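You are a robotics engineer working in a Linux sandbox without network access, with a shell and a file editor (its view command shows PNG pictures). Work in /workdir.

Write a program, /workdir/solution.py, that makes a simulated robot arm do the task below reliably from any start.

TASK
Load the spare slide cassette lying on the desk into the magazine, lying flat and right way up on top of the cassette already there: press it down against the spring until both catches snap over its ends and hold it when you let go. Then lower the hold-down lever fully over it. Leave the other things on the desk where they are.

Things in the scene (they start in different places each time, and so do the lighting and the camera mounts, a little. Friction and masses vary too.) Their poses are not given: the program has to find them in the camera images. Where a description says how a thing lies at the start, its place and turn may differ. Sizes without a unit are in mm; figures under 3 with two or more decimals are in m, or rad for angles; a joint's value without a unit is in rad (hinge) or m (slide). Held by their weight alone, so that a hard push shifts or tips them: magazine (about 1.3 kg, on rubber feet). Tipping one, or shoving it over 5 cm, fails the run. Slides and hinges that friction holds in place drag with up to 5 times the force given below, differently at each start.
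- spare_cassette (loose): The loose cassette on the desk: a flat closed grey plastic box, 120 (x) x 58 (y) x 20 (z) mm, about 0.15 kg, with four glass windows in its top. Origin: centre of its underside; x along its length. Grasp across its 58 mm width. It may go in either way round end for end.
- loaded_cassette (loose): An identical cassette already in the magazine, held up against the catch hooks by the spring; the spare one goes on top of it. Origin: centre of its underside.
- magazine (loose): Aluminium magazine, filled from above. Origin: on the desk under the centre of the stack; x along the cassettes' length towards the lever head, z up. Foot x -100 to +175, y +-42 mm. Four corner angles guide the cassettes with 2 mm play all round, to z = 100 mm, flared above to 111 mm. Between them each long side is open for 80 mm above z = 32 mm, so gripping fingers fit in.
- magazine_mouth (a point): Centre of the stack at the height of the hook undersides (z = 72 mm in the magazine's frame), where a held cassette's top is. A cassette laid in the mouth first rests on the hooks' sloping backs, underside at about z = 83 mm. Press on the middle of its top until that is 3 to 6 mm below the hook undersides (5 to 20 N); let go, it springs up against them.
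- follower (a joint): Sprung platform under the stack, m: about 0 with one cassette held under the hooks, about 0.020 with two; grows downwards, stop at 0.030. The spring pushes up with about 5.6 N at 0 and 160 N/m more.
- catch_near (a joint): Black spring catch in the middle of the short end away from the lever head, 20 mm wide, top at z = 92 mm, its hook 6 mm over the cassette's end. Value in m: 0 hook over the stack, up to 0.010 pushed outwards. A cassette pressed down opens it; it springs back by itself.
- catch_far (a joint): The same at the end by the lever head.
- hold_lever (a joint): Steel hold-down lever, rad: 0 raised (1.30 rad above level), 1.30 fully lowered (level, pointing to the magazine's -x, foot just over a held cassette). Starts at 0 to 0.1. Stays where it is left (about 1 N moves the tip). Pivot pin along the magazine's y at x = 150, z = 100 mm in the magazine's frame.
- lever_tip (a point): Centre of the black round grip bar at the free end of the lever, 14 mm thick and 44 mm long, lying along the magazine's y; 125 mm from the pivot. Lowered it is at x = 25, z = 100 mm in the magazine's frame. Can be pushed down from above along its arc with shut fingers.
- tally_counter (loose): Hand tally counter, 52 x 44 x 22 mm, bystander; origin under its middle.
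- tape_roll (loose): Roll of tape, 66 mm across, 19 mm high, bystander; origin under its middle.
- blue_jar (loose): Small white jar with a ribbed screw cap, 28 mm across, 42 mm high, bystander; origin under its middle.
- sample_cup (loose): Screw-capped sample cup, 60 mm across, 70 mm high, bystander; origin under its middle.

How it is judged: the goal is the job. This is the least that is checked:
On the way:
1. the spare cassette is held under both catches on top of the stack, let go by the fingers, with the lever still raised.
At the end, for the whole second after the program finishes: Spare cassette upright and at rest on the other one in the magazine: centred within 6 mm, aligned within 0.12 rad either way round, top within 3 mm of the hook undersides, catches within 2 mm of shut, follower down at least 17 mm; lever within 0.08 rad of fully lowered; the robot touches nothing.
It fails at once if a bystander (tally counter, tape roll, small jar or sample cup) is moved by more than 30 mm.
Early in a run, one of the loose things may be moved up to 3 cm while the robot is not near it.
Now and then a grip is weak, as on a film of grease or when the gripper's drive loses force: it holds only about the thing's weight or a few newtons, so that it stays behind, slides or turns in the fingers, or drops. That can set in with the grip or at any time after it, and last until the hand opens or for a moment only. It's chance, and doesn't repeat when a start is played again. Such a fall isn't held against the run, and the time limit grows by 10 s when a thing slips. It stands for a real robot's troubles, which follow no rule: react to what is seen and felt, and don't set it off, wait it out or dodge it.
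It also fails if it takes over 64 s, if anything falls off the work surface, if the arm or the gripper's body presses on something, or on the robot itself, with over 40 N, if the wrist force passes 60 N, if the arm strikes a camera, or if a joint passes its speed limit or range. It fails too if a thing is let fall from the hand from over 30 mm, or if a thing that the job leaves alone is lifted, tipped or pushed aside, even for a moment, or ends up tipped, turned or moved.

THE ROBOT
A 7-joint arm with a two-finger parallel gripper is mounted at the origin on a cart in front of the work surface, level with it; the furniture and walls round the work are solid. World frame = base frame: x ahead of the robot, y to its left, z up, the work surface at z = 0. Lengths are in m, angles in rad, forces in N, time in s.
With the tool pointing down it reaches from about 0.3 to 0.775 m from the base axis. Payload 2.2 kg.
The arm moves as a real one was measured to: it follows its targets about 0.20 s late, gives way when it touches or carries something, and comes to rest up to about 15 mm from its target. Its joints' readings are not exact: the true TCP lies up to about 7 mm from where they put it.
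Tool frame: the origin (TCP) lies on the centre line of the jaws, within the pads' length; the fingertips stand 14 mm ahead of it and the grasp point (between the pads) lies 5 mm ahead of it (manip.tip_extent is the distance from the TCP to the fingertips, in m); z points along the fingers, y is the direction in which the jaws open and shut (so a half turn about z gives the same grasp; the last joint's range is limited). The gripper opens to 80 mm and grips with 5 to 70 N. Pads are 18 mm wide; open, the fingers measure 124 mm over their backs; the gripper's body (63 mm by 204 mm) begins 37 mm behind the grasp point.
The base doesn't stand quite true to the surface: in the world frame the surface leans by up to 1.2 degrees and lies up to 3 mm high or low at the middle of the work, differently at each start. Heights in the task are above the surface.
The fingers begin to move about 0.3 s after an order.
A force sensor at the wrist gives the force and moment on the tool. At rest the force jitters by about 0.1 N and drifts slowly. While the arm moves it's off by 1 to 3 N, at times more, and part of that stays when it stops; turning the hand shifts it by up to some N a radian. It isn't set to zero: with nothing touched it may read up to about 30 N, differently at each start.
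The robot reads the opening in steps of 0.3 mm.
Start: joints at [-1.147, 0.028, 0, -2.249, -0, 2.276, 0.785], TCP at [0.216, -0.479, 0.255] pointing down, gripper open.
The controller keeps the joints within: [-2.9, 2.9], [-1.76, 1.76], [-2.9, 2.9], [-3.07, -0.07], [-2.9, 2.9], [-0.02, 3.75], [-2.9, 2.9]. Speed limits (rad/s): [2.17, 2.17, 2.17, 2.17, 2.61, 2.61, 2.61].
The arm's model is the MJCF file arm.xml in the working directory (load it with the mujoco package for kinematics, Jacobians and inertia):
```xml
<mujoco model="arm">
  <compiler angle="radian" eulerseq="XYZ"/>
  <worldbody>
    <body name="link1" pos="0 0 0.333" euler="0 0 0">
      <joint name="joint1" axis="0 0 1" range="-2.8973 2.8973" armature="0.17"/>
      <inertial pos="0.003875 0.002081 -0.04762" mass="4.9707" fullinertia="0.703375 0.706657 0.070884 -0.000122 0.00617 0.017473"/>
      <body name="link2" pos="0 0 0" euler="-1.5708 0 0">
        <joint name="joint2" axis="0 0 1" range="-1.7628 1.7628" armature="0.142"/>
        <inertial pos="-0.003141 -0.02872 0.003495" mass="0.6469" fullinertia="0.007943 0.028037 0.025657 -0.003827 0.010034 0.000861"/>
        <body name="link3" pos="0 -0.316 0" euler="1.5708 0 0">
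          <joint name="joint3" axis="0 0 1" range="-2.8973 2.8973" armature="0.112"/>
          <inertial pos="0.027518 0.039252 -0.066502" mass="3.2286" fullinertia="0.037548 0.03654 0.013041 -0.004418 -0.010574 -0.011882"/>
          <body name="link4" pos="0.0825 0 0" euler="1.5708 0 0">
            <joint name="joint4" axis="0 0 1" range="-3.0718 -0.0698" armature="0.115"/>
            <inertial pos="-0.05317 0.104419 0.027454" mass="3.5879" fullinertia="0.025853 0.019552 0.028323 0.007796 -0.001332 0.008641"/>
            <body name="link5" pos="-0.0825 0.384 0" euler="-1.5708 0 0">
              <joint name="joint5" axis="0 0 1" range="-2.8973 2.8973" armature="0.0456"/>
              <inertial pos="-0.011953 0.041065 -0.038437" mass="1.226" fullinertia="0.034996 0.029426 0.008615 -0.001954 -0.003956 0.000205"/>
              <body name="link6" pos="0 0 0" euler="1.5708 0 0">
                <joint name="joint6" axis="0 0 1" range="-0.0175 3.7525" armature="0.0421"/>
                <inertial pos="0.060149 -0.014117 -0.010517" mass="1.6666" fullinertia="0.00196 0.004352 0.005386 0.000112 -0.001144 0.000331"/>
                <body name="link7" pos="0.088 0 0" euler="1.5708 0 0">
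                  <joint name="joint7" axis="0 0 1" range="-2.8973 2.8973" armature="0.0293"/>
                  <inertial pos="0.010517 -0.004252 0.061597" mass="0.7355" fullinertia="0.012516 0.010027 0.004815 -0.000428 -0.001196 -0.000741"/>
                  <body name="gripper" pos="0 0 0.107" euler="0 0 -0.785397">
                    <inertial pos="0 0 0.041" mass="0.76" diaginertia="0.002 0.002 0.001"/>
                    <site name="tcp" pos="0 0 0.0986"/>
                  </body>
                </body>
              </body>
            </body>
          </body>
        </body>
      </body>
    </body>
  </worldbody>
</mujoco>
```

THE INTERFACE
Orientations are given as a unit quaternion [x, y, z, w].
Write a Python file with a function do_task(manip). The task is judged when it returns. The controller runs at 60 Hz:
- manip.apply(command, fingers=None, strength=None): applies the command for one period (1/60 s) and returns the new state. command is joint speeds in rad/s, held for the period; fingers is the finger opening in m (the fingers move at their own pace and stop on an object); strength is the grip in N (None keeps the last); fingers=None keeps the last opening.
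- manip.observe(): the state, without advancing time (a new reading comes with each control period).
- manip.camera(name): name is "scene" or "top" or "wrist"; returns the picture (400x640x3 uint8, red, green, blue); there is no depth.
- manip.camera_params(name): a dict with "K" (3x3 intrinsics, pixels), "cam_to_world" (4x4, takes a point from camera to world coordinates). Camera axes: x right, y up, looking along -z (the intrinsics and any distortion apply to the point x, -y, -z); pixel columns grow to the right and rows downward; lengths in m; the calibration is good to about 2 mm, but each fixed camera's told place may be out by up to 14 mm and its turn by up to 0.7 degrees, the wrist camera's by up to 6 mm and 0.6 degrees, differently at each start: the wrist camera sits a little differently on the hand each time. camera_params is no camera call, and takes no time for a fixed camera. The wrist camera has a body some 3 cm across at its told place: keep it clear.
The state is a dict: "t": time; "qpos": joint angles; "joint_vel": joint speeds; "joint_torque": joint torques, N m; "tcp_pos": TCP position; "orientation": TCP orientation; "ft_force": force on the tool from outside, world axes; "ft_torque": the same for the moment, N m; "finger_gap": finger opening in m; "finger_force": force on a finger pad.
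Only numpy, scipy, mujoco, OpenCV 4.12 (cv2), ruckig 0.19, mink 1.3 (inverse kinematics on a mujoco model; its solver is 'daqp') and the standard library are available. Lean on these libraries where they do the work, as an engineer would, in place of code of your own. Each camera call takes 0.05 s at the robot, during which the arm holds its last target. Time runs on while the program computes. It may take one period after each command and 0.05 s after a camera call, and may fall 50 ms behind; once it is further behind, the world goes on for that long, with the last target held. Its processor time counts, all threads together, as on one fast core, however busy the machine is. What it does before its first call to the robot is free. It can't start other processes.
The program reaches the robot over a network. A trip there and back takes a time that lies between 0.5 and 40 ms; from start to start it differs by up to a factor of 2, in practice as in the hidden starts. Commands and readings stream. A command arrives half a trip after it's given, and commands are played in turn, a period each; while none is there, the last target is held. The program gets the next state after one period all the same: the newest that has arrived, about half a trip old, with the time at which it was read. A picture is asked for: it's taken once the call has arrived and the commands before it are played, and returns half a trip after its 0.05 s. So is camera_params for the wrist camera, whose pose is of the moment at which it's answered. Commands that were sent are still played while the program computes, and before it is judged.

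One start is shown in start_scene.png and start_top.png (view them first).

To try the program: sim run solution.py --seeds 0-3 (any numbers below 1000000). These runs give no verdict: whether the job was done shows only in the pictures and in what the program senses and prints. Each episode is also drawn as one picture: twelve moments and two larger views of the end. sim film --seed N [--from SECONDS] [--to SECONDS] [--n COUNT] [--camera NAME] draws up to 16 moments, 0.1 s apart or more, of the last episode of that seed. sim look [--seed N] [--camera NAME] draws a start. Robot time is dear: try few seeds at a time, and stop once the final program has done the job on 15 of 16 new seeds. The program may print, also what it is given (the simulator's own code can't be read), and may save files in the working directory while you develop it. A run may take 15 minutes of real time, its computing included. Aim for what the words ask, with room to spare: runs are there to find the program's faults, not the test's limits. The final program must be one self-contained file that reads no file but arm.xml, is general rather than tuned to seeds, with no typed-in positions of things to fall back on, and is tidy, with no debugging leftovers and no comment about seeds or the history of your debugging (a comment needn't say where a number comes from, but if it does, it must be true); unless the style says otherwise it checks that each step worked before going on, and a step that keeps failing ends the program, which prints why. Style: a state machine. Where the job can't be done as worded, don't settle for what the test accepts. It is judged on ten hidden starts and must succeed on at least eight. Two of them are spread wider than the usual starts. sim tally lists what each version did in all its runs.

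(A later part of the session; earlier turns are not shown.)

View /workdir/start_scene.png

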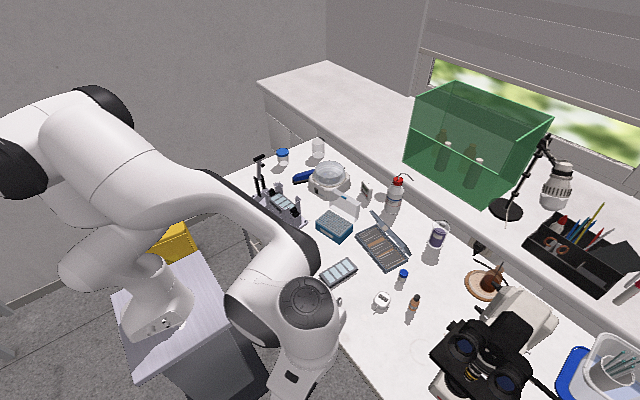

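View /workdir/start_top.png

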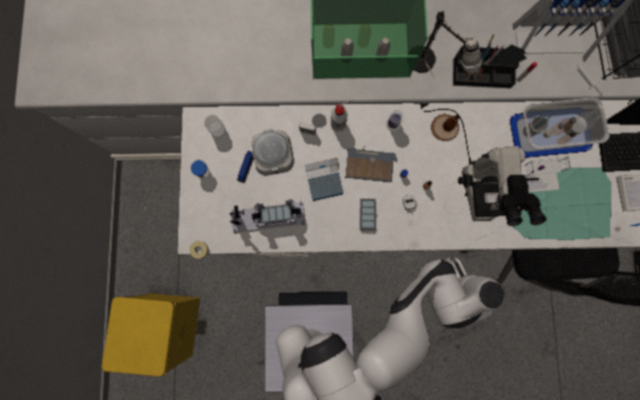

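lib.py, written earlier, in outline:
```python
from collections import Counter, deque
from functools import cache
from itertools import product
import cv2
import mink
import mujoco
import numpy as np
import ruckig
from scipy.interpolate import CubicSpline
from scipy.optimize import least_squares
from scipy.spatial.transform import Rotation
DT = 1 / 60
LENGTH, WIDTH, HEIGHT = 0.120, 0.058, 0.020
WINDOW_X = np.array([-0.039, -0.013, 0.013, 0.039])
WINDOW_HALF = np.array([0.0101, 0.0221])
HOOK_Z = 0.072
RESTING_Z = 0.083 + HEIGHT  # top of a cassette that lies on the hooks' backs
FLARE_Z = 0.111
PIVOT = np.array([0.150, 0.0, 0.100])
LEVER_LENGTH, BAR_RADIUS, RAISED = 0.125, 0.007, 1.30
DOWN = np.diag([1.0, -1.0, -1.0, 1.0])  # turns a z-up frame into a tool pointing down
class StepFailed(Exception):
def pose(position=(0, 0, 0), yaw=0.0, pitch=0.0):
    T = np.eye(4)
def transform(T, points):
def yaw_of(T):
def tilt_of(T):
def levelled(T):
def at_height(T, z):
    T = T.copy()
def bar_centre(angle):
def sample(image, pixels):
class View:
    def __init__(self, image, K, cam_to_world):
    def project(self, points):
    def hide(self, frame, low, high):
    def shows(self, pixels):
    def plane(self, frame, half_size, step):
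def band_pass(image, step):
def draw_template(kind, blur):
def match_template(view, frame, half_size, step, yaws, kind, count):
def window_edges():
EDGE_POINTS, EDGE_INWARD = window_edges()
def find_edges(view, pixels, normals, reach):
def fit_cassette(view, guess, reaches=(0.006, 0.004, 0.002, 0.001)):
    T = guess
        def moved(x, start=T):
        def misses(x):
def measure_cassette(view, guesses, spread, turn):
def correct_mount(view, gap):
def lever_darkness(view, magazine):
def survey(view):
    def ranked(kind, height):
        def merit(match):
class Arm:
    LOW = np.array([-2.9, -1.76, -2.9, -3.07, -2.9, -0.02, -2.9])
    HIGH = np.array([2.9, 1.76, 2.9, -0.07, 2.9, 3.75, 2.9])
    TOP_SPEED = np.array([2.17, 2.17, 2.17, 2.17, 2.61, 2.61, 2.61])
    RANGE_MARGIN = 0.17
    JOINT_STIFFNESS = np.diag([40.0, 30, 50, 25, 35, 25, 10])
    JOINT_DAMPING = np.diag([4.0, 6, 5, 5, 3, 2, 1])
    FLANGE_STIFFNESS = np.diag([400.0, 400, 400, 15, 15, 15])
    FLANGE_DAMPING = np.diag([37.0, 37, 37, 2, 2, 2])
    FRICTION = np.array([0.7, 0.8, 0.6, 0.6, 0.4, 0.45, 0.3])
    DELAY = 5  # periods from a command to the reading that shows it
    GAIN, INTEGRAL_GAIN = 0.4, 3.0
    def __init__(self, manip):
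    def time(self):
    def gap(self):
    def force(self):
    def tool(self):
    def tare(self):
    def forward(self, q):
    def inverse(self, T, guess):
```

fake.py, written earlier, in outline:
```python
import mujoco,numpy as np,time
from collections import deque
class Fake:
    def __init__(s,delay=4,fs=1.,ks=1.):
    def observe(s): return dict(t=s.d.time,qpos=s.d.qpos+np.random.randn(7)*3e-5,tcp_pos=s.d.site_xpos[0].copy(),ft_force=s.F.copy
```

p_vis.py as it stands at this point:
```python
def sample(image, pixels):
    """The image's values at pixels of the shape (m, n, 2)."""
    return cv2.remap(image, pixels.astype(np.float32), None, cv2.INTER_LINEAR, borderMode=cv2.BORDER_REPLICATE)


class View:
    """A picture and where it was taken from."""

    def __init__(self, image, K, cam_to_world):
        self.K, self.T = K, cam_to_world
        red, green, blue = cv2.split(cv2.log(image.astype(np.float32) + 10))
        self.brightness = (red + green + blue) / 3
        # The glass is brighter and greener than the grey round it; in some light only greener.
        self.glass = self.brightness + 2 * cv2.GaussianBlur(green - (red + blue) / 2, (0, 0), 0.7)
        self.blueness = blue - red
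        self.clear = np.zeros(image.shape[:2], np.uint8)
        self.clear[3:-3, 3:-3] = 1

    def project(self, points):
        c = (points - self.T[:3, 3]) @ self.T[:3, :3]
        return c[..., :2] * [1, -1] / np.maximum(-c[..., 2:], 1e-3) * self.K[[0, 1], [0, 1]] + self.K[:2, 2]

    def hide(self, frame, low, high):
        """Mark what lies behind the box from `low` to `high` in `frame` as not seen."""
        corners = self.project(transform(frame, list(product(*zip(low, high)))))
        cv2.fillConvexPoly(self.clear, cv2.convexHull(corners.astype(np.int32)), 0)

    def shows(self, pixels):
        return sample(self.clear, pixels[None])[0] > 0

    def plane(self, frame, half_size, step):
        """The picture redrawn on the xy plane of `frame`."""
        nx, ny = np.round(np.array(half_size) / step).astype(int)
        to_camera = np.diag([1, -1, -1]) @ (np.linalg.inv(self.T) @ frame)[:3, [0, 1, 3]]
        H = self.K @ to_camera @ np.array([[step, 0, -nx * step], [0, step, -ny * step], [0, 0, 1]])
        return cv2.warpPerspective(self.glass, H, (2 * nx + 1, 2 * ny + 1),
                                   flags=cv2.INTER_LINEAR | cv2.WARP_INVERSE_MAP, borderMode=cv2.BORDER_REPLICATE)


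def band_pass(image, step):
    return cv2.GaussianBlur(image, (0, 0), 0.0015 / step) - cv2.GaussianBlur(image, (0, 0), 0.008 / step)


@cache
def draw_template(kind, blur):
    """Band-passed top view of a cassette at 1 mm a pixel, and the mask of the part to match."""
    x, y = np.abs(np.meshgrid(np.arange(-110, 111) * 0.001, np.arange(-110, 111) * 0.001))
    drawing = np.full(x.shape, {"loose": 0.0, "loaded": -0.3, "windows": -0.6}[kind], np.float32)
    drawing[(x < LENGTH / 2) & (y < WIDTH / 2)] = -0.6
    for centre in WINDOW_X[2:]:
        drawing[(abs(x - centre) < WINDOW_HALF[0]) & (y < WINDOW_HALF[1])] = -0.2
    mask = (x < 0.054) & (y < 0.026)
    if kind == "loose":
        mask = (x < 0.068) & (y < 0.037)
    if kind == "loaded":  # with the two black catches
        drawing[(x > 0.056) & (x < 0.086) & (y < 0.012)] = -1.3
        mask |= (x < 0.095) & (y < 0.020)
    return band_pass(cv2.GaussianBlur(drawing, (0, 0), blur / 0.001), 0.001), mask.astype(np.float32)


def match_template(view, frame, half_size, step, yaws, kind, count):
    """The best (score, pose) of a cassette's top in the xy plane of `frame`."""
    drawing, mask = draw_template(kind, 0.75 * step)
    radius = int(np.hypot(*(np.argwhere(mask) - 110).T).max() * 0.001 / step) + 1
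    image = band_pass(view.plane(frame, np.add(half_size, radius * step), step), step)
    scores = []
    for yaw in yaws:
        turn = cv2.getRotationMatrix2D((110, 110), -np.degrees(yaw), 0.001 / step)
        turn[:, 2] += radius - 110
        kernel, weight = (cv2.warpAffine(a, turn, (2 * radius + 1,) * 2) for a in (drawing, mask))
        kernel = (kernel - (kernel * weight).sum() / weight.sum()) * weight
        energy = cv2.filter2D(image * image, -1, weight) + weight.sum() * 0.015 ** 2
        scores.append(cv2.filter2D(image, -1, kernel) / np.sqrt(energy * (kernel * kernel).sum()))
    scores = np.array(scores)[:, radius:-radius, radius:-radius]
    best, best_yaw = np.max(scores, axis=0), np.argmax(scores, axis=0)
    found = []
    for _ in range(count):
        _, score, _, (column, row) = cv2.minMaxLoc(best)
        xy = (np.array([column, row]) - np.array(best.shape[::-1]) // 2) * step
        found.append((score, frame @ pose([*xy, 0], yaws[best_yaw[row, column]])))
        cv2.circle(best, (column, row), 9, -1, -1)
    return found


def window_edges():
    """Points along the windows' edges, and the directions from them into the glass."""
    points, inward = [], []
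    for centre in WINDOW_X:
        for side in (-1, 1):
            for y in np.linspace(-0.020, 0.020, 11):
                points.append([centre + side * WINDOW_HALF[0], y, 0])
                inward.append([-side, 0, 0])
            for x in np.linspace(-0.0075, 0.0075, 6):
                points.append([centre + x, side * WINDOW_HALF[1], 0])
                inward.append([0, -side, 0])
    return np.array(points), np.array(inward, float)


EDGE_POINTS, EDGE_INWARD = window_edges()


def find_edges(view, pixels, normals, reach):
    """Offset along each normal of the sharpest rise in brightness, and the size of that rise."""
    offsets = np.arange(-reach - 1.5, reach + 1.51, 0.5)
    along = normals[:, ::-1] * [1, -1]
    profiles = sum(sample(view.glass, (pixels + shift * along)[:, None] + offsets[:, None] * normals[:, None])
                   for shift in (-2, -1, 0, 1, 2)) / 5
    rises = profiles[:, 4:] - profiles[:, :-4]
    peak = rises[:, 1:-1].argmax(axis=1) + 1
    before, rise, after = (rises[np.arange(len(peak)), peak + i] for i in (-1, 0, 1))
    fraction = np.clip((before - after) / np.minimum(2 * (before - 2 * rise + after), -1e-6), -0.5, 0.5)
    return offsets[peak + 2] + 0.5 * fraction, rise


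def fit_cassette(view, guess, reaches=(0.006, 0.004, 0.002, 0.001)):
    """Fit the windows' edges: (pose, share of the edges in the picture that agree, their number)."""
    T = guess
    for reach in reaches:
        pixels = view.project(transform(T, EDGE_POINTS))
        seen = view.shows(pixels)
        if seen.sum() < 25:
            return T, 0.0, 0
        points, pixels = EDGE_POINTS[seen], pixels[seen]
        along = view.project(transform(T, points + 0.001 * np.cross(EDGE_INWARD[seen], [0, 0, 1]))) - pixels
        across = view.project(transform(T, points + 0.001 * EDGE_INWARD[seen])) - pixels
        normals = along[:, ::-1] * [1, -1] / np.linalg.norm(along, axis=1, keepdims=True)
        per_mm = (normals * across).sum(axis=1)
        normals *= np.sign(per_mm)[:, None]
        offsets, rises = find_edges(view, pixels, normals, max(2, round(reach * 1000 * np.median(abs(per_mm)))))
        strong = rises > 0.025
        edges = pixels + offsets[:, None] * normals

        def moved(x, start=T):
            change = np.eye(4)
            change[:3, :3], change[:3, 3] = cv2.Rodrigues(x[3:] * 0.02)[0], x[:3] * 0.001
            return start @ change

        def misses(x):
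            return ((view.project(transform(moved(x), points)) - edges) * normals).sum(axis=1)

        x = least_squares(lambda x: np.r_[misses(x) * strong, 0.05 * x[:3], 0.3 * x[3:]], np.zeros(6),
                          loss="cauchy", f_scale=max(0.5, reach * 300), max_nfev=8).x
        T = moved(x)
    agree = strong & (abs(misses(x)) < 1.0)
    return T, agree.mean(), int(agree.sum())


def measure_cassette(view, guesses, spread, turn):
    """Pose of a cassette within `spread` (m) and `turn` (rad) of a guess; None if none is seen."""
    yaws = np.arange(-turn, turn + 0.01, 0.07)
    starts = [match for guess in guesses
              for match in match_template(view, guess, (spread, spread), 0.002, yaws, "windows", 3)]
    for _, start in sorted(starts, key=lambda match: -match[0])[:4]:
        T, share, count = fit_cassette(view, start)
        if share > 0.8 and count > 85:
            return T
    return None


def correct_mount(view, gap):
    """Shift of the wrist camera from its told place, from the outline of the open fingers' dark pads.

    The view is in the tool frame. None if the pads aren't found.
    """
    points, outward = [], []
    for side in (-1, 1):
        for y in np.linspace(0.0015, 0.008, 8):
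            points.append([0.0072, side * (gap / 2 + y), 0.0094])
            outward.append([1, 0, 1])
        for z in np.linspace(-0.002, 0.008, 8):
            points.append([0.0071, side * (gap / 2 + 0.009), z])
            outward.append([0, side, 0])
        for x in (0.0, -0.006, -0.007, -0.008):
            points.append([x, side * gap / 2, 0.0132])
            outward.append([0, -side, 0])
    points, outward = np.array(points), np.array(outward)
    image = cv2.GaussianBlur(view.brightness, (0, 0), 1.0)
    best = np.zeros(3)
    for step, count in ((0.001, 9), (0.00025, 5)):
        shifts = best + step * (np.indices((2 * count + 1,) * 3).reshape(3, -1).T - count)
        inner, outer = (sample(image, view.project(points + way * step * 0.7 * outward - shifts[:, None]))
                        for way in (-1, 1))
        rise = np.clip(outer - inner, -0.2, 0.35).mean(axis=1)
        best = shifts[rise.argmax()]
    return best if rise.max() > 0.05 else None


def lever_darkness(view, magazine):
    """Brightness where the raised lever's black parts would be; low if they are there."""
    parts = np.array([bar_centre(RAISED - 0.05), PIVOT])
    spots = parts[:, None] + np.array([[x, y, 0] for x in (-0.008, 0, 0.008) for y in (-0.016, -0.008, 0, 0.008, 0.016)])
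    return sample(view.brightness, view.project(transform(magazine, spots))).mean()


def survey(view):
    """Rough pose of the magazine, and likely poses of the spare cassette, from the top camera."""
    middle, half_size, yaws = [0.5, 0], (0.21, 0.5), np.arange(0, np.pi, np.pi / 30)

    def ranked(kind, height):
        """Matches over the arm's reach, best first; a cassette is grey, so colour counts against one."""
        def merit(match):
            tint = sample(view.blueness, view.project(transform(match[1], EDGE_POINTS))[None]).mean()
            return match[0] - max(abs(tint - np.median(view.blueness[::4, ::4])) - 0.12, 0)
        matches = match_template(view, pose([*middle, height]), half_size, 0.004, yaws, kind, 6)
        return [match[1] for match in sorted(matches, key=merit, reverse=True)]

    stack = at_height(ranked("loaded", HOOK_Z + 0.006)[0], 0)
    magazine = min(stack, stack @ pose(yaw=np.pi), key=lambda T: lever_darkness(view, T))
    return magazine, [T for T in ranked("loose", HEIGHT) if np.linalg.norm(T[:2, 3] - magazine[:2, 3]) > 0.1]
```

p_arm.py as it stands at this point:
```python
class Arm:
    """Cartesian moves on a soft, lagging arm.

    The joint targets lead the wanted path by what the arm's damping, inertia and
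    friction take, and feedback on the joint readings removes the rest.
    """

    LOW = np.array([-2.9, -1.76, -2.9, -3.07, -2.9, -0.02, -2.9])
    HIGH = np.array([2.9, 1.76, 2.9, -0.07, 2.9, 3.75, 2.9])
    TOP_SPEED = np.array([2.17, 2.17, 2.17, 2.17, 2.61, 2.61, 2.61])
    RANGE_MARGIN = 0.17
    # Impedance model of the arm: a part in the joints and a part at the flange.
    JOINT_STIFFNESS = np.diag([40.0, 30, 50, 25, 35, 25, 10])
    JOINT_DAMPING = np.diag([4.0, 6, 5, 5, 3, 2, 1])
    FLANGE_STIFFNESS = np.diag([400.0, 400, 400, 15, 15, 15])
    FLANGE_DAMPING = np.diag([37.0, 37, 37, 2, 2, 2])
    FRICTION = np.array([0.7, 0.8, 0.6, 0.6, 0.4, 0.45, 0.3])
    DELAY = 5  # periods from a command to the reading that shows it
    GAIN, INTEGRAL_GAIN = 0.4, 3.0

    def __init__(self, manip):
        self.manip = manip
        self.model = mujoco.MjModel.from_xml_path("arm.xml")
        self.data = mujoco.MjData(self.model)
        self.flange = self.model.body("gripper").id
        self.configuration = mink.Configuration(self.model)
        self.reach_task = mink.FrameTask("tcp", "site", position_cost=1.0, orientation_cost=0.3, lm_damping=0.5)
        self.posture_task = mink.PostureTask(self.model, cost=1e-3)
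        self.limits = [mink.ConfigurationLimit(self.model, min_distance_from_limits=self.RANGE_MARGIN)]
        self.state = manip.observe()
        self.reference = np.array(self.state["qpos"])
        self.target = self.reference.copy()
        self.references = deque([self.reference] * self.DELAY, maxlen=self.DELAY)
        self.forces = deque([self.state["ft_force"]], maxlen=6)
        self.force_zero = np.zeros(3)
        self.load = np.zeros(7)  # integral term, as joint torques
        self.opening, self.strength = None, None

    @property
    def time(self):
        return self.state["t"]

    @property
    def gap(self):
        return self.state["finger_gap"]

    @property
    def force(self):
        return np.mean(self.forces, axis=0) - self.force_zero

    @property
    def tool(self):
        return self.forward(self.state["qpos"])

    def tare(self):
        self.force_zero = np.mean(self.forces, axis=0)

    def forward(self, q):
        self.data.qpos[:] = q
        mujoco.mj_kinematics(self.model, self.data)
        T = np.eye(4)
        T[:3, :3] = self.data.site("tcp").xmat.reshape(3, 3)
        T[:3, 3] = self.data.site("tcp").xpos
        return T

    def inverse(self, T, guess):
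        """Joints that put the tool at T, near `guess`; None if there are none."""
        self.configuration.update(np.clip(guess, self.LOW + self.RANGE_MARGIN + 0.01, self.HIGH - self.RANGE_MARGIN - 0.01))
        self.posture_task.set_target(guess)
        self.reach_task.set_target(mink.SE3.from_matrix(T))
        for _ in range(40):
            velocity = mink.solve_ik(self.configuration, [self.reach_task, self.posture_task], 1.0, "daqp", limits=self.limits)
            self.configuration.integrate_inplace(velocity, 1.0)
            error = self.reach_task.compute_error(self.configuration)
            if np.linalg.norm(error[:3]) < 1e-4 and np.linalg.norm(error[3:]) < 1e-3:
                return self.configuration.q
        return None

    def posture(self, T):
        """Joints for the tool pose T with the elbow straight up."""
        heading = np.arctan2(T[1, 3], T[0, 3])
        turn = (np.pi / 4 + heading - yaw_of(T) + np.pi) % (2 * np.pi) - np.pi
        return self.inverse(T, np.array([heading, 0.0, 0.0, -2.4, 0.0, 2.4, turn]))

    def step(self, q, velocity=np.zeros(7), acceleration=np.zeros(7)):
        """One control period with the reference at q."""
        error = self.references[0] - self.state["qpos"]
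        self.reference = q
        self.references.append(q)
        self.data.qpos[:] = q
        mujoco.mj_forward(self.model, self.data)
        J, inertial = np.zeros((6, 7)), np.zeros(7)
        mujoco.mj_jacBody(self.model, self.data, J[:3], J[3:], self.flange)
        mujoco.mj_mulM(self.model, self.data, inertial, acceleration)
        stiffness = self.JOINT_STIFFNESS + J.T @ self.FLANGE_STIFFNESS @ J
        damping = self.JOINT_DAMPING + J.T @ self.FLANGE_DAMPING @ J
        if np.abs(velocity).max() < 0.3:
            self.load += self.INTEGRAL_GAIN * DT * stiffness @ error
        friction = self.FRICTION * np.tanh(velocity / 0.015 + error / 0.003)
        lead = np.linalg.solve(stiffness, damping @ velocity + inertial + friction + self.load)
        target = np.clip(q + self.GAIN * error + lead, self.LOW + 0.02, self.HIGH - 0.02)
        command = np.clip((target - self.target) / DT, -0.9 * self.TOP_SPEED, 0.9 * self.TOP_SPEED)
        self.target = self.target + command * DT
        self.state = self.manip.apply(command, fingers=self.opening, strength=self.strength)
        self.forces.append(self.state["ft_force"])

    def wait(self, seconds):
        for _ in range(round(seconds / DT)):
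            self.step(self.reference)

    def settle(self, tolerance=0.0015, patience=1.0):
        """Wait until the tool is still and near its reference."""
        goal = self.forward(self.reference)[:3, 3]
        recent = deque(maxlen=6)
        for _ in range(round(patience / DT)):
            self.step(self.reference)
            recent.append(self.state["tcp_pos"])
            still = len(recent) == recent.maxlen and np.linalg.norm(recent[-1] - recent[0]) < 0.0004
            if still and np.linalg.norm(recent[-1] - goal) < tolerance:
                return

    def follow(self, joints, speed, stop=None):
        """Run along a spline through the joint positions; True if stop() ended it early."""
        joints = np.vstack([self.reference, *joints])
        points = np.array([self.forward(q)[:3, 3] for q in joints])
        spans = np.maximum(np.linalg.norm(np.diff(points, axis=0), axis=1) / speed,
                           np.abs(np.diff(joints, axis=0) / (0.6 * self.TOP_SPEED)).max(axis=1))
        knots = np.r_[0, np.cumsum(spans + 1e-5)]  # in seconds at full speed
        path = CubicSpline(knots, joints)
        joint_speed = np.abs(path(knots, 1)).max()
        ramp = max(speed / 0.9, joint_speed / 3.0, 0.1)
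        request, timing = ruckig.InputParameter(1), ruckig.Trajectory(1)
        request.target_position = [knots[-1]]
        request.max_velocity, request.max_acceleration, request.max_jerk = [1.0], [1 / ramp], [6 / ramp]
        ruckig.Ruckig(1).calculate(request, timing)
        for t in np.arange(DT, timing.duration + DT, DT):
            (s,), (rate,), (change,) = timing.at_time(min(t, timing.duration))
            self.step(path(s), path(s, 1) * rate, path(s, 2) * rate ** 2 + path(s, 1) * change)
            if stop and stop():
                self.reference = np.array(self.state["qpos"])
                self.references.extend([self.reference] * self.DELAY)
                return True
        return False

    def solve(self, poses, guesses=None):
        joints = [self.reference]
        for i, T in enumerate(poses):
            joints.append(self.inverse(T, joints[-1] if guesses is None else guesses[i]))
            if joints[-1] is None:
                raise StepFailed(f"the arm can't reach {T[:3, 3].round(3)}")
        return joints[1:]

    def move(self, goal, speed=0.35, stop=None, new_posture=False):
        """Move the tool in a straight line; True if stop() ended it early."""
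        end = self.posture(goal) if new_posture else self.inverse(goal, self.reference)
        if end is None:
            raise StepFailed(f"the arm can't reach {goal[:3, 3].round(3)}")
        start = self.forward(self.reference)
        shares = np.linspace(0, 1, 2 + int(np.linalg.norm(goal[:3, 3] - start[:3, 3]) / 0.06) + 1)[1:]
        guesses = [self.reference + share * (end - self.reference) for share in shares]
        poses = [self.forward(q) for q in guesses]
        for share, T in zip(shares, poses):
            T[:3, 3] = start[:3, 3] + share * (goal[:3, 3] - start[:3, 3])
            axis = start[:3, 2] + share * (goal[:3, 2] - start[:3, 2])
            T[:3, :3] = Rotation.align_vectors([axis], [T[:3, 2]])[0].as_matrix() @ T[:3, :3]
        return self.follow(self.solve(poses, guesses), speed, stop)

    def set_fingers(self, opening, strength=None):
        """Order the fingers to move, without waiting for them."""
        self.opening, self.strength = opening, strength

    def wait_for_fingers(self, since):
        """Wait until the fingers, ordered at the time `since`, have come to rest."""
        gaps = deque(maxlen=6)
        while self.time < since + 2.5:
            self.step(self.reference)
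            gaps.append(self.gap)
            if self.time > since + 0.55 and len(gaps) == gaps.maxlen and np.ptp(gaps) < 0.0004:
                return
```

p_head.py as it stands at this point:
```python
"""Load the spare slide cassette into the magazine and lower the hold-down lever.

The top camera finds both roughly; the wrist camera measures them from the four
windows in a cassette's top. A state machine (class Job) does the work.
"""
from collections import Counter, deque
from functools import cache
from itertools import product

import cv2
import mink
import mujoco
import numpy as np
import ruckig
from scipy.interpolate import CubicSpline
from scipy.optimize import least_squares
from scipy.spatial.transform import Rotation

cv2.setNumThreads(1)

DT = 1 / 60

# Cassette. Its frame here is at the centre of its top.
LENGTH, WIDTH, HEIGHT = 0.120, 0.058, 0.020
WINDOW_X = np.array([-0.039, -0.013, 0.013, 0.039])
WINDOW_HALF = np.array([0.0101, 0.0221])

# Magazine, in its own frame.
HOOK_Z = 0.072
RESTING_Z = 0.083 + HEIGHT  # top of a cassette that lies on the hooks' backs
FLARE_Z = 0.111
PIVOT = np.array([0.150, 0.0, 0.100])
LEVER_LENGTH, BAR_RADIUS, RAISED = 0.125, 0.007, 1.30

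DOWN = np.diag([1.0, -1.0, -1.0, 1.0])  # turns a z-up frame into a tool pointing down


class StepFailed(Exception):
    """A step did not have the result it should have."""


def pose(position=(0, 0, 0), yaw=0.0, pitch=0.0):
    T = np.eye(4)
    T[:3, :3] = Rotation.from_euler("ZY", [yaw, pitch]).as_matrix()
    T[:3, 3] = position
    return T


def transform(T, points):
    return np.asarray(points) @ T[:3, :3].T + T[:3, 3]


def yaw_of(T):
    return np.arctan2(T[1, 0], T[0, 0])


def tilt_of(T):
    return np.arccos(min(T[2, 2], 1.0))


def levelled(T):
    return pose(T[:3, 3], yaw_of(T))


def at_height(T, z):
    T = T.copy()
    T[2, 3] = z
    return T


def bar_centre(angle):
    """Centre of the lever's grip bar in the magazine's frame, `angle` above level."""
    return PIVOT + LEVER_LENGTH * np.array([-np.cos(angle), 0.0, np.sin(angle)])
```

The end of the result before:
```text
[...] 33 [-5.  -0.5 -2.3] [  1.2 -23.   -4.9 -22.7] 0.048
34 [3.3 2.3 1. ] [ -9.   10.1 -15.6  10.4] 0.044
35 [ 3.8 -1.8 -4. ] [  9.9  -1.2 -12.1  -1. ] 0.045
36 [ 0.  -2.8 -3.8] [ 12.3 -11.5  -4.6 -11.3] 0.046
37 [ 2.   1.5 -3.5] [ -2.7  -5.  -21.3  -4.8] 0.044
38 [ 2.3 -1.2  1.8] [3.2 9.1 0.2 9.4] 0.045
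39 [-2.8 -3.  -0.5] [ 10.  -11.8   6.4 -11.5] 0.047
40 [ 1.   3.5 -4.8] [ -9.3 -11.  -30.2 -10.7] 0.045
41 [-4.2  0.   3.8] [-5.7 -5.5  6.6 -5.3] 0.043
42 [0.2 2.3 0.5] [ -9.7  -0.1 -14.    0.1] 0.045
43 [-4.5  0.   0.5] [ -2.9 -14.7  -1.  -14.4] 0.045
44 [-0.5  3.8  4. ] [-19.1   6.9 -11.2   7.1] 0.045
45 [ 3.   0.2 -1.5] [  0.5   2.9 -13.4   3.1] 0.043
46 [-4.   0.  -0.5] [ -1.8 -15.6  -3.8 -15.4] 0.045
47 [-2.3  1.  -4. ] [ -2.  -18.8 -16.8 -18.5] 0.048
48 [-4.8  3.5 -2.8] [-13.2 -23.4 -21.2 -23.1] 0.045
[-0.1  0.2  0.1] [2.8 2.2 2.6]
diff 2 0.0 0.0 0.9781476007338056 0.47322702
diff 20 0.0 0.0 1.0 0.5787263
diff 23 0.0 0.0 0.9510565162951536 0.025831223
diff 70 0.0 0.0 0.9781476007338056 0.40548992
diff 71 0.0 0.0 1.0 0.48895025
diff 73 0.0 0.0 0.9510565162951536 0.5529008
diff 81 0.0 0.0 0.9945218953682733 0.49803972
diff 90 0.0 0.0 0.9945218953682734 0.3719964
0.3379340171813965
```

```bash
cd /workdir; cat > t3.py <<'E'
from lib import *
import pickle,time
np.set_printoptions(precision=2,suppress=True,linewidth=200)
cp=pickle.load(open('data/probe.pkl','rb'))[1][0][2];R=[]
for s in range(1,91):
    v=View(cv2.imread(f'data/top_{s}.png')[...,::-1],cp['K'],cp['cam_to_world']);Mg,S=survey(v)
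    bh=cv2.morphologyEx(v.brightness,cv2.MORPH_BLACKHAT,np.ones((9,9),'u1'))
    def f(T):
        parts = np.array([bar_centre(RAISED - 0.05), PIVOT])
        spots = parts[:, None] + np.array([[x, y, 0] for x in (-0.008, 0, 0.008) for y in (-0.016, -0.008, 0, 0.008, 0.016)])
        p=v.project(transform(T,spots));b=sample(v.brightness,p);h=sample(bh,p)
        return np.array([-b.mean(),-np.quantile(b,.15),h.mean(),np.quantile(h,.8),h.mean()-np.quantile(b,.15)])
    R.append(f(Mg)-f(Mg@pose(yaw=np.pi)))
print(np.sort(R,0)[:6])
E
python t3.py
```

```text
[[0.03 0.46 0.37 0.58 0.88]
 [0.37 0.61 0.38 0.63 1.04]
 [0.41 0.61 0.42 0.63 1.09]
 [0.47 0.63 0.42 0.64 1.1 ]
 [0.49 0.63 0.42 0.65 1.11]
 [0.5  0.65 0.43 0.66 1.14]]
```

```bash
cd /workdir; python - <<'E'
s=open('p_vis.py').read()
a=s.index('def lever_darkness');b=s.index('def survey')
s=s[:a]+'''def lever_evidence(view, magazine):
    """How much darker than their surroundings the places of the raised lever's black parts are."""
    dark = cv2.morphologyEx(view.brightness, cv2.MORPH_BLACKHAT, np.ones((9, 9), np.uint8))
    patch = np.array(list(product((-0.008, 0, 0.008), np.linspace(-0.016, 0.016, 5), [0])))
    spots = np.array([bar_centre(RAISED - 0.05), PIVOT])[:, None] + patch
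    return np.quantile(sample(dark, view.project(transform(magazine, spots))), 0.8)


'''+s[b:]
s=s.replace('magazine = min(stack, stack @ pose(yaw=np.pi), key=lambda T: lever_darkness(view, T))','magazine = max(stack, stack @ pose(yaw=np.pi), key=lambda T: lever_evidence(view, T))')
open('p_vis.py','w').write(s)

s=open('p_arm.py').read()
s=s.replace('''        self.opening, self.strength = None, None
''','''        self.yielding = False  # True holds the integral term, so that contacts can guide the tool
        self.opening, self.strength, self.ordered = None, None, 0.0
''').replace('if np.abs(velocity).max() < 0.3:','if not self.yielding and np.abs(velocity).max() < 0.3:')
a=s.index('    def follow(');b=s.index('        points = np.array([self.forward')
s=s[:a]+'''    def follow(self, poses, speed, stop=None):
        """Run along a spline through tool poses that lie close together; True if stop() ended it early."""
        joints = [self.reference]
        for T in poses:
            joints.append(self.inverse(T, joints[-1]))
            if joints[-1] is None:
                raise StepFailed(f"the arm can't reach {T[:3, 3].round(3)}")
'''+s[b:]
a=s.index('    def solve(')
s=s[:a]+'''    def move(self, *waypoints, speed=0.4, stop=None):
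        """Move the tool through the waypoints in straight lines with rounded corners; True if stopped early."""
        start, turn, poses = self.forward(self.reference), self.reference[6], []
        for goal in waypoints:
            # The turn about the vertical goes the way round that the last joint's range allows.
            yaw = self.last_joint(start, turn) - self.last_joint(goal) + wrap(heading_of(goal) - heading_of(start))
            turn = self.last_joint(goal)
            rest = Rotation.from_matrix((pose(yaw=-yaw) @ goal)[:3, :3] @ start[:3, :3].T).as_rotvec()
            way = goal[:3, 3] - start[:3, 3]
            count = 1 + int(max(np.linalg.norm(way) / 0.04, abs(yaw) / 0.4))
            for share in np.arange(1, count + 1) / count:
                T = pose(start[:3, 3] + share * way, share * yaw)
                T[:3, :3] = T[:3, :3] @ Rotation.from_rotvec(share * rest).as_matrix() @ start[:3, :3]
                poses.append(T)
            start = goal
        return self.follow(poses, speed, stop)

    def touch(self, action):
        """Run a move that makes contact, and keep the contact force out of the integral term."""
        load = self.load.copy()
        self.tare()
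        try:
            return action()
        finally:
            self.load, self.yielding = load, False

    def set_fingers(self, opening, strength=None):
        """Order the fingers to move, without waiting for them."""
        self.opening, self.strength, self.ordered = opening, strength, self.time

    def wait_for_fingers(self):
        while self.time < self.ordered + 2.5 and (self.time < self.ordered + 0.55 or np.ptp(self.gaps) > 0.0004):
            self.step(self.reference)


'''
a=s.index('    def posture(self, T):');b=s.index('    def step(self')
s=s[:a]+'''    @staticmethod
    def last_joint(T):
        """About where the last joint stands when the tool is at T."""
        return wrap(np.pi / 4 + heading_of(T) - yaw_of(T))

'''+s[b:]
s=s.replace("start, turn, poses = self.forward(self.reference), self.reference[6], []","start, poses = self.forward(self.reference), []").replace("self.last_joint(start, turn)","self.last_joint(start)").replace("            turn = self.last_joint(goal)\n","")
s=s.replace('''        self.force_zero = np.zeros(3)
''','''        self.gaps = deque([self.gap], maxlen=6)
        self.force_zero = np.zeros(3)
''').replace('''        self.forces.append(self.state["ft_force"])
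''','''        self.forces.append(self.state["ft_force"])
        self.gaps.append(self.gap)
''')
# IK: keep the elbow upright
s=s.replace('''        self.configuration.update(np.clip(guess, self.LOW + self.RANGE_MARGIN + 0.01, self.HIGH - self.RANGE_MARGIN - 0.01))
        self.posture_task.set_target(guess)
''','''        self.configuration.update(guess)
''').replace('''        self.posture_task = mink.PostureTask(self.model, cost=1e-3)
''','''        self.elbow_task = mink.PostureTask(self.model, cost=[0, 0, 0.1, 0, 0, 0, 0])  # keeps the elbow upright
        self.elbow_task.set_target(np.zeros(7))
''').replace('self.posture_task]','self.elbow_task]')
s=s.replace('''    def touch(self, action):
        """Run a move that makes contact, and keep the contact force out of the integral term."""
        load = self.load.copy()
        self.tare()
        try:
            return action()
''','''    @contextmanager
    def contact(self, yielding):
        """For moves that touch something: zeroes the force, and afterwards clears it out of the integral term."""
        load, self.yielding = self.load.copy(), yielding
        self.force_zero = np.mean(self.forces, axis=0)
        try:
            yield
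''').replace('''    def tare(self):
        self.force_zero = np.mean(self.forces, axis=0)

''','')
open('p_arm.py','w').write(s)
s=open('p_head.py').read()
s=s.replace('from functools','from contextlib import contextmanager\nfrom functools').replace('def tilt_of','''def heading_of(T):
    return np.arctan2(T[1, 3], T[0, 3])


def wrap(angle):
    return (angle + np.pi) % (2 * np.pi) - np.pi


def tilt_of''')
s=s.replace('def at_height','''def facing(T, other):
    """T, or T end for end, whichever has its x axis the way of the other's."""
    return T if T[:3, 0] @ other[:3, 0] > 0 else T @ pose(yaw=np.pi)


def at_height''')
open('p_head.py','w').write(s)
E
cat > p_job.py <<'E'
class Job:
    """The state machine. A state is a method that returns the next one or raises StepFailed."""

    ATTEMPTS = 4
    OPENING, GRIP = 0.071, 50.0
    GRASP_DEPTH = 0.013  # of the fingertips under the cassette's top
    LEAN = 0.19          # of the hand while it carries, so that the camera clears the raised lever
    SKEW = 0.16          # of the empty hand over the magazine, for the same reason
    TRAVEL_Z = 0.165     # TCP height at which a carried cassette clears the magazine's guides
    PRESS_DEPTH = 0.004  # of the cassette's top under the hooks

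    def __init__(self, manip):
        self.manip = manip
        self.arm = Arm(manip)
        self.tips = pose([0, 0, manip.tip_extent])
        self.parked = self.arm.tool
        wrist = manip.camera_params("wrist")
        self.K, self.mount = wrist["K"], np.linalg.inv(self.arm.tool) @ wrist["cam_to_world"]
        self.magazine = None
        self.magazine_measured = False
        self.candidates = []   # where the top camera suggests the spare cassette is
        self.spare = None      # where it was last measured lying
        self.in_hand = None    # its pose in the tool frame
        self.laid_in = False
        self.failures = Counter()

    def run(self):
        after_failure = {
            self.calibrate: self.calibrate,
            self.survey: self.survey,
            self.find_spare: self.survey,
            self.grasp: self.find_spare,
            self.lift: self.recover,
            self.carry: self.recover,
            self.lay_in: self.recover,
            self.recover: self.survey,
            self.inspect: self.survey,
            self.press: self.inspect,
            self.lower_lever: self.lower_lever,
        }
        state = self.calibrate
        while state:
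            try:
                state = state()
            except StepFailed as reason:
                self.failures[state] += 1
                print(f"{self.arm.time:.1f} s, {state.__name__}: {reason}")
                if self.failures[state] >= self.ATTEMPTS:
                    print(f"Giving up: {state.__name__} failed {self.ATTEMPTS} times.")
                    return
                state = after_failure[state]
        print(f"Done after {self.arm.time:.1f} s.")

    # Helpers

    def hand(self, frame, tips, yaw=0.0, lean=0.0):
        """Tool pose with the fingertips at `tips` in `frame`, the hand leaning towards its -x."""
        return frame @ pose(tips, yaw, -lean) @ DOWN @ np.linalg.inv(self.tips)

    def tips_in(self, frame):
        return (np.linalg.inv(frame) @ self.arm.tool @ self.tips)[:3, 3]

    def rise(self, z, speed=0.3):
        tool = self.arm.forward(self.arm.reference)
        if tool[2, 3] < z - 0.005:
            self.arm.move(at_height(tool, z), speed=speed)

    def look(self):
        """A wrist picture, taken once the arm is still, with the fingers masked out."""
        self.arm.settle(tolerance=0.004)
        image = self.manip.camera("wrist")
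        self.arm.wait(DT)
        view = View(image, self.K, self.arm.tool @ self.mount)
        for side in (-1, 1):
            inner = side * (self.arm.gap / 2 - 0.002)
            view.hide(self.arm.tool, [-0.010, inner, -0.03], [0.009, inner + side * 0.024, 0.012])
        return view

    def dropped(self):
        return self.arm.gap < WIDTH - 0.006

    def move_holding(self, *waypoints, speed=0.4):
        if self.arm.move(*waypoints, speed=speed, stop=self.dropped):
            raise StepFailed("the cassette left the fingers")

    def measure_in_hand(self, view):
        """Update the cassette's pose in the hand; False if it can't be seen there."""
        tool = view.T @ np.linalg.inv(self.mount)
        for slide, turn in ((0, 0), (0.005, 0), (0, 0.15), (0, -0.15), (0, 0.35), (0, -0.35), (0, 0.6), (0, -0.6)):
            pads = pose([0, 0, 0.005])
            slip = pose([0, 0, slide]) @ pads @ pose(pitch=turn) @ np.linalg.inv(pads)
            T, share, count = fit_cassette(view, tool @ slip @ self.in_hand)
            if share > 0.85 and count > 35:
                self.in_hand = np.linalg.inv(tool) @ T
                return True
        return False

    def check_grip(self, view):
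        """The cassette must be deep enough in the fingers, and turned little enough, to be laid in."""
        if self.dropped() or not self.measure_in_hand(view):
            raise StepFailed("the cassette isn't in the fingers as it should be")
        tips = np.linalg.inv(self.in_hand) @ self.tips
        lean = np.arcsin(tips[0, 2])
        camera_x = (np.linalg.inv(self.in_hand) @ self.mount)[0, 3]
        if tips[2, 3] > -0.005 or not -0.028 < tips[0, 3] < 0.01 or lean > self.LEAN + 0.25 or camera_x > 0.074:
            raise StepFailed(f"the cassette slipped: {-tips[2, 3] * 1000:.0f} mm deep, turned {lean - self.LEAN:.2f} rad")

    def holding_at(self, top):
        """Tool pose that puts the held cassette's top at `top` in the magazine's frame."""
        return self.magazine @ pose(top) @ np.linalg.inv(self.in_hand)

    def adopt_magazine(self, top):
        """Set the magazine's pose from that of a cassette held under its hooks."""
        self.magazine = levelled(facing(top, self.magazine)) @ pose([0, 0, -HOOK_Z])
        self.magazine_measured = True

    def choose_grasp(self):
        """The way round and the place along the cassette that keep the hand clear of the magazine."""
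        body = list(product(np.linspace(-0.042, 0.026, 5), np.linspace(-0.102, 0.102, 21), [0]))
        camera = list(product((0.05, 0.08), (0.007, 0.038), [0]))
        tall_parts = [((0, 0), (0.072, 0.041)), ((0, 0), (0.090, 0.014)), ((0.13, 0), (0.045, 0.025))]

        def cost(option):
            cassette, offset = option
            points = transform(np.linalg.inv(self.magazine) @ cassette @ pose([offset, 0, 0]), body + camera)[:, :2]
            clearance = min(np.linalg.norm(np.maximum(abs(points - centre) - half, 0), axis=1).min()
                            for centre, half in tall_parts)
            if cassette[2, 3] > 0.06:  # it lies on the magazine, so the camera must stay off the lever's side
                clearance = 0.02 * (cassette[:3, 0] @ self.magazine[:3, 0] > 0)
            turn = self.arm.last_joint(cassette)
            travel = abs(turn - self.arm.reference[6]) + abs(turn - self.arm.last_joint(self.magazine))
            return 1000 * max(0.02 - clearance, 0) - 200 * offset + 0.5 * travel + 100 * (abs(turn) > 2.5)

        return min(product((self.spare, self.spare @ pose(yaw=np.pi)), (0, -0.01, -0.02)), key=cost)

    # States

    def calibrate(self):
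        shift = correct_mount(View(self.manip.camera("wrist"), self.K, self.mount), self.arm.gap)
        if shift is None:
            raise StepFailed("the finger pads aren't seen in the wrist picture")
        self.mount[:3, 3] += shift
        return self.survey

    def survey(self):
        """Find both things roughly, with the arm out of the top camera's way."""
        if np.linalg.norm(self.arm.tool[:3, 3] - self.parked[:3, 3]) > 0.02:
            self.rise(self.TRAVEL_Z)
            self.arm.move(pose([0.3, -0.3, 0.22]) @ DOWN, self.parked)
        top = self.manip.camera_params("top")
        magazine, self.candidates = survey(View(self.manip.camera("top"), top["K"], top["cam_to_world"]))
        if not self.magazine_measured:
            self.magazine = magazine
        self.spare = None
        return self.find_spare

    def find_spare(self):
        """Look from above at the last known place of the spare cassette, then at the likeliest ones."""
        self.arm.set_fingers(self.OPENING)
        self.rise(self.TRAVEL_Z)
        known = [] if self.spare is None else [self.spare]
        for guess in known + self.candidates[:2]:
            self.spare = guess
            guess, _ = self.choose_grasp()
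            self.arm.move(self.hand(levelled(guess), [-0.02, 0, 0.135], lean=self.LEAN), speed=0.45)
            self.spare = measure_cassette(self.look(), [guess], 0.06, 0.35)
            if self.spare is None:
                continue
            if not known and not self.magazine_measured:  # the top camera is off by much the same at the magazine
                error = self.spare[:3, 3] - guess[:3, 3]
                self.magazine[:3, 3] += error * min(1, 0.025 / np.linalg.norm(error))
            self.candidates = []
            return self.grasp
        raise StepFailed("no cassette is seen where the spare one should be")

    def grasp(self):
        arm = self.arm
        cassette, offset = self.choose_grasp()
        flat = tilt_of(cassette) < 0.07
        frame = levelled(cassette) if flat else cassette
        if arm.tool[:3, 0] @ frame[:3, 0] < 0:
            arm.move(self.hand(frame, [offset, 0, 0.135], lean=self.LEAN))
        arm.move(self.hand(frame, [offset, 0, 0.075], lean=self.LEAN), speed=0.3)
        cassette, share, count = fit_cassette(self.look(), cassette)
        if share < 0.75 or count < 60:
            raise StepFailed("the cassette isn't where it was")
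        self.spare = cassette
        frame = levelled(cassette) if flat else cassette
        arm.wait_for_fingers()
        with arm.contact(yielding=False):
            blocked = arm.move(self.hand(frame, [offset, 0, 0.022], lean=self.LEAN), speed=0.15,
                               stop=lambda: arm.force[2] > 6)
            if not blocked:
                arm.settle()
                arm.move(self.hand(frame, [offset, 0, -self.GRASP_DEPTH], lean=self.LEAN), speed=0.06,
                         stop=lambda: arm.force[2] > 3.5)
        arm.set_fingers(arm.opening)
        arm.wait(0.1)
        if self.tips_in(frame)[2] > -0.007:
            raise StepFailed("the hand met something on its way down")
        arm.set_fingers(0.0, self.GRIP)
        arm.wait_for_fingers()
        if abs(arm.gap - WIDTH) > 0.004:
            gap = arm.gap
            arm.set_fingers(self.OPENING)
            arm.wait_for_fingers()
            raise StepFailed(f"the fingers closed to {gap * 1000:.0f} mm")
        self.in_hand = np.linalg.inv(arm.tool) @ cassette
        return self.lift

    def lift(self):
        self.move_holding(pose([0, 0, 0.025]) @ self.arm.forward(self.arm.reference), speed=0.12)
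        self.check_grip(self.look())
        return self.carry

    def carry(self):
        """Bring the cassette to beside the magazine, and measure the magazine past it."""
        tool = self.arm.forward(self.arm.reference)
        top_z = self.TRAVEL_Z + 0.002
        beside = np.array([-0.055, -0.065, top_z])
        self.move_holding(at_height(tool, max(self.TRAVEL_Z, tool[2, 3]) + 0.001), self.holding_at(beside))
        for shift in ((0, 0, 0), (0, -0.035, 0.05), (-0.04, 0.02, 0.08)):
            if any(shift):
                self.move_holding(self.holding_at(beside + shift))
            view = self.look()
            self.check_grip(view)
            view.hide(self.arm.tool @ self.in_hand, [-0.061, -0.030, -HEIGHT], [0.061, 0.030, 0])
            top = measure_cassette(view, [self.magazine @ pose([0, 0, HOOK_Z])], 0.06, 0.25)
            if top is not None and abs(top[2, 3] - HOOK_Z) < 0.025:
                self.adopt_magazine(top)
                return self.lay_in
        raise StepFailed("the loaded cassette isn't seen in the magazine")

    def lay_in(self):
        """Lower the cassette between the guides onto the hooks' backs and let go."""
        arm = self.arm
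        over = FLARE_Z + HEIGHT + 0.010
        self.move_holding(self.holding_at([0, 0, over + 0.012]), self.holding_at([0, 0, over]), speed=0.2)
        self.check_grip(self.look())
        self.move_holding(self.holding_at([0, 0, over - 0.003]), speed=0.1)
        arm.settle(tolerance=0.001)
        with arm.contact(yielding=True):
            arm.move(self.holding_at([0, 0, RESTING_Z - 0.002]), speed=0.06,
                     stop=lambda: self.dropped() or np.linalg.norm(arm.force) > 6)
            arm.wait(0.1)
        top = (np.linalg.inv(self.magazine) @ arm.tool @ self.in_hand)[2, 3]
        if top > RESTING_Z + 0.010 and not self.dropped():
            self.rise(self.TRAVEL_Z, speed=0.1)
            raise StepFailed(f"the cassette caught on the guides, {(top - RESTING_Z) * 1000:.0f} mm too high")
        arm.set_fingers(self.OPENING)
        arm.wait_for_fingers()
        return self.inspect

    def recover(self):
        """After trouble with a carried cassette: go on, put it back for a new grip, or look where it fell."""
        arm = self.arm
        if not self.dropped():
            try:
                self.check_grip(self.look())
                return self.carry
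            except StepFailed:
                self.put_back()
        arm.set_fingers(self.OPENING)
        arm.wait_for_fingers()
        self.rise(self.TRAVEL_Z + 0.02)
        if np.linalg.norm(self.tips_in(self.magazine)[:2]) < 0.1 and self.magazine_measured:
            return self.inspect
        under = at_height(levelled(arm.tool @ DOWN), self.spare[2, 3])
        self.spare = measure_cassette(self.look(), [under], 0.09, np.pi / 2)
        if self.spare is None:
            raise StepFailed("the cassette isn't under the hand")
        return self.find_spare

    def put_back(self):
        """Set the held cassette down where it was picked up, as level as the hand can hold it."""
        arm = self.arm
        place = levelled(facing(self.spare, arm.tool))
        lean = np.clip(np.arcsin((np.linalg.inv(self.in_hand) @ self.tips)[0, 2]), -0.3, 0.6)
        if np.linalg.norm(self.tips_in(place)[:2]) > 0.04:
            self.rise(self.TRAVEL_Z)
            if arm.move(self.hand(place, [0, 0, 0.13], lean=lean), stop=self.dropped):
                return
            arm.move(self.hand(place, [0, 0, 0.04], lean=lean), speed=0.2, stop=self.dropped)
            arm.settle(tolerance=0.004)
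        x = self.tips_in(place)[0]
        with arm.contact(yielding=True):
            arm.move(self.hand(place, [x, 0, -self.GRASP_DEPTH], lean=lean), speed=0.06, stop=lambda: arm.force[2] > 8)

    def inspect(self):
        """Look into the magazine with the empty hand, and go on according to how the top cassette lies."""
        arm = self.arm
        view_pose = self.hand(self.magazine, [-0.015, 0, 0.18], yaw=self.SKEW)
        clear = self.hand(self.magazine, [-0.015, 0, 0.135], lean=self.LEAN if arm.gap > 0.01 else 0.0, yaw=self.SKEW / 2)
        arm.move(*([clear] if self.tips_in(self.magazine)[2] < 0.125 else []), view_pose, speed=0.25)
        view = self.look()
        guesses = [self.magazine @ pose([0, 0, z]) for z in (HOOK_Z, RESTING_Z, FLARE_Z + HEIGHT)]
        top = measure_cassette(view, guesses, 0.02, 0.15)
        if top is None:
            guesses = [self.magazine @ pose([0, 0, z], pitch=pitch) for z in (0.10, 0.125) for pitch in (-0.3, 0, 0.3)]
            top = measure_cassette(view, guesses, 0.06, 0.7)
        if top is None:
            raise StepFailed("no cassette is seen in the magazine")
        top = facing(top, self.magazine)
        local = np.linalg.inv(self.magazine) @ top
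        height, centred = local[2, 3], np.linalg.norm(local[:2, 3]) < 0.012 and abs(yaw_of(local)) < 0.1
        if height < HOOK_Z + 0.004 and tilt_of(local) < 0.06:
            if not self.laid_in:
                raise StepFailed("the spare cassette isn't in the magazine")
            self.adopt_magazine(top)
            return self.lower_lever
        if centred and height < RESTING_Z + 0.012:
            self.laid_in, self.spare = True, top
            return self.press
        self.spare = top
        self.laid_in = False
        return self.grasp

    def press(self):
        """Press the middle of the cassette's top down past the hooks with shut fingers."""
        arm = self.arm
        x, y, top = (np.linalg.inv(self.magazine) @ self.spare)[:3, 3]
        self.failures[self.inspect] = 0
        depth = self.PRESS_DEPTH + 0.002 * self.presses
        self.presses += 1
        if self.presses > self.ATTEMPTS:
            raise StepFailed("the catches don't hold the cassette")
        arm.set_fingers(0.0, 20.0)
        arm.move(self.hand(self.magazine, [x, y, top + 0.012], yaw=self.SKEW), speed=0.15)
        arm.wait_for_fingers()
        arm.settle()
        with arm.contact(yielding=False):
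            arm.move(self.hand(self.magazine, [x, y, HOOK_Z - 0.03], yaw=self.SKEW), speed=0.03,
                     stop=lambda: self.tips_in(self.magazine)[2] < HOOK_Z - depth or np.linalg.norm(arm.force) > 28)
            arm.wait(0.3)
            reached, force = self.tips_in(self.magazine)[2], arm.force[2]
            arm.move(self.hand(self.magazine, [x, y, HOOK_Z + 0.004], yaw=self.SKEW), speed=0.04)
        if reached > HOOK_Z:
            raise StepFailed(f"the cassette stuck {(reached - HOOK_Z) * 1000:.0f} mm above the hooks at {force:.0f} N")
        return self.inspect

    def lower_lever(self):
        """Push the grip bar along its arc with shut fingertips until the lever meets its stop."""
        arm = self.arm

        def pushing(angle, gap=0.0):
            lean = 0.6 * max(angle, 0.0)
            tips = bar_centre(angle) + (BAR_RADIUS + gap) * np.array([np.sin(lean), 0, np.cos(lean)])
            return self.hand(self.magazine, tips, lean=-lean)

        arm.set_fingers(0.0, 20.0)
        arm.move(self.hand(self.magazine, [-0.005, 0, 0.25], yaw=self.SKEW),
                 self.hand(self.magazine, [0.11, 0, 0.255], lean=-0.6), pushing(RAISED, gap=0.018), speed=0.3)
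        arm.wait_for_fingers()
        arm.settle()
        with arm.contact(yielding=True):
            arm.follow([pushing(RAISED, gap=0.009)] + [pushing(angle) for angle in np.linspace(RAISED, 0.1, 13)],
                       speed=0.07, stop=lambda: np.linalg.norm(arm.force) > 25)
            if self.tips_in(self.magazine)[2] < PIVOT[2] + 0.045:
                arm.move(pose([0, 0, -0.025]) @ pushing(0.0), speed=0.035, stop=lambda: arm.force[2] > 14)
            arm.wait(0.2)
            above_level = self.tips_in(self.magazine)[2] - BAR_RADIUS - PIVOT[2]
            force = arm.force[2]
        arm.move(pose([0, 0, 0.05]) @ arm.forward(arm.reference), speed=0.2)
        if abs(above_level) > 0.006 or force < 6:
            raise StepFailed(f"the push ended {above_level * 1000:.0f} mm above the lever's stop at {force:.0f} N")
        arm.settle(tolerance=0.005)
        return None


def do_task(manip):
    Job(manip).run()
E
sed -i 's/        self.laid_in = False\n        self.failures//' p_job.py
python - <<'E'
s=open('/workdir/p_job.py').read()
s=s.replace("        self.laid_in = False\n        self.failures","        self.laid_in = False\n        self.presses = 0\n        self.failures").replace("        self.failures[self.inspect] = 0\n","").replace("        arm.set_fingers(arm.opening)\n","")
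open('/workdir/p_job.py','w').write(s)
E
cat > p_dev.py <<'E'

import pickle,os,time as _time
def do_task(manip):
    np.set_printoptions(precision=1,suppress=True,linewidth=200)
    rec=dict(log=[],shots=[]);cur=['']
    class W:
        tip_extent=manip.tip_extent
        observe=staticmethod(manip.observe);camera_params=staticmethod(manip.camera_params)
        def apply(s,*x,**k):
            if 'fault' in globals(): fault(job,cur[0],k)
            st=manip.apply(*x,**k);rec['log'].append((cur[0],job.arm.reference.copy(),st,job.arm.force.copy(),None if job.magazine is None else job.magazine.copy()));return st
        def camera(s,n):
            im=manip.camera(n);rec['shots'].append((cur[0],n,im,job.arm.tool,job.mount.copy(),job.arm.gap,job.arm.time));return im
    job=Job(W())
    def wrapstate(n):
        f=getattr(job,n)
        def g():
            cur[0]=n;t=job.arm.time;i=len(rec['log'])
            try: return f()
            finally:
                F=np.array([l[2]['ft_force'] for l in rec['log'][i:]] or [np.zeros(3)]);F=F-F[0];x=''
                if n in('lift','carry','lay_in'): T=np.linalg.inv(job.in_hand)@job.tips;x='tips %s lean %.3f'%(T[:3,3]*1e3,np.arcsin(T[0,2]))
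                if n in('carry','inspect'): x+=' mag %s %.1f'%(job.magazine[:3,3]*1e3,np.degrees(yaw_of(job.magazine)))
                if n in('find_spare','grasp','inspect') and job.spare is not None: x+=' spare %s'%(job.spare[:3,3]*1e3)
                if n in('press','lower_lever','lay_in'): x+=' minz %.1f'%(1e3*(min(l[2]['tcp_pos'][2] for l in rec['log'][i:])-.0136-job.magazine[2,3]))
                if n not in('calibrate','survey'): print('  %5.1f %-11s F%s'%(job.arm.time,n,abs(F).max(0)),x)
        g.__name__=n;setattr(job,n,g)
    for n in 'calibrate survey find_spare grasp lift carry lay_in recover inspect press lower_lever'.split(): wrapstate(n)
    try: job.run()
    finally:
        rec['K']=job.K;n=len([f for f in os.listdir('data') if f.startswith('run')]);fn='data/run_%d_%d.pkl'%(n,os.getpid());pickle.dump(rec,open(fn,'wb'));print(fn)
E
cat > build.sh <<'E'
cd /workdir; cat p_head.py p_vis.py p_arm.py p_job.py > solution.py; cp solution.py lib.py; cat solution.py p_dev.py > dev.py
E
sh build.sh
cat > t4.py <<'E'
from fake import *;from lib import *
np.set_printoptions(precision=2,suppress=True,linewidth=200)
j=Job.__new__(Job);j.tips=pose([0,0,.0136])
for p,yaw in (((.45,.15),90),((.38,-.03),60),((.38,.3),60),((.54,.3),120),((.36,-.03),120),((.55,.3),60)):
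    f=Fake();a=j.arm=Arm(f);j.magazine=pose([*p,0],np.radians(yaw))
    a.move(j.hand(pose([.45,-.2,.02],-1.2),[0,0,.135],lean=.19));t0=a.time
    a.move(j.hand(j.magazine,[-.015,0,.18],yaw=.16));t=a.time;q=a.reference
    try: j.lower_lever()
    except StepFailed as e: print(e)
    print(p,yaw,round(t0,2),round(t-t0,2),round(a.time-t,2),q,(abs(np.array([l[1] for l in f.log]))/a.TOP_SPEED).max(0))
E
python t4.py
```

```text
the push ended -24 mm above the lever's stop at 0 N
(0.45, 0.15) 90 1.58 2.3 6.77 [ 0.29 -0.01  0.   -2.48  0.    2.47 -0.65] [0.42 0.45 0.   0.59 0.48 0.58 0.69]
the push ended -24 mm above the lever's stop at 0 N
(0.38, -0.03) 60 1.58 2.22 6.82 [-0.11 -0.28 -0.   -2.78 -0.    2.51 -0.54] [0.41 0.54 0.   0.61 0.44 0.54 0.69]
the push ended -24 mm above the lever's stop at 0 N
(0.38, 0.3) 60 1.58 1.95 7.38 [ 0.66 -0.01  0.   -2.48  0.    2.47  0.23] [0.44 0.49 0.   0.66 0.2  0.54 0.58]
the push ended -24 mm above the lever's stop at 0 N
(0.54, 0.3) 120 1.58 2.52 6.72 [ 0.48  0.37  0.   -1.94  0.    2.31 -0.99] [0.38 0.24 0.   0.34 0.55 0.42 0.69]
the arm can't reach [0.33 0.02 0.27]
(0.36, -0.03) 120 1.58 2.9 0.0 [-0.12 -0.29 -0.   -2.8  -0.    2.51 -1.59] [0.38 0.13 0.   0.25 0.2  0.21 0.6 ]
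the arm can't reach [0.61 0.4  0.27]
(0.55, 0.3) 60 1.58 1.95 0.0 [ 0.49  0.36  0.   -1.96  0.    2.32  0.06] [0.38 0.23 0.   0.38 0.2  0.21 0.59]
```

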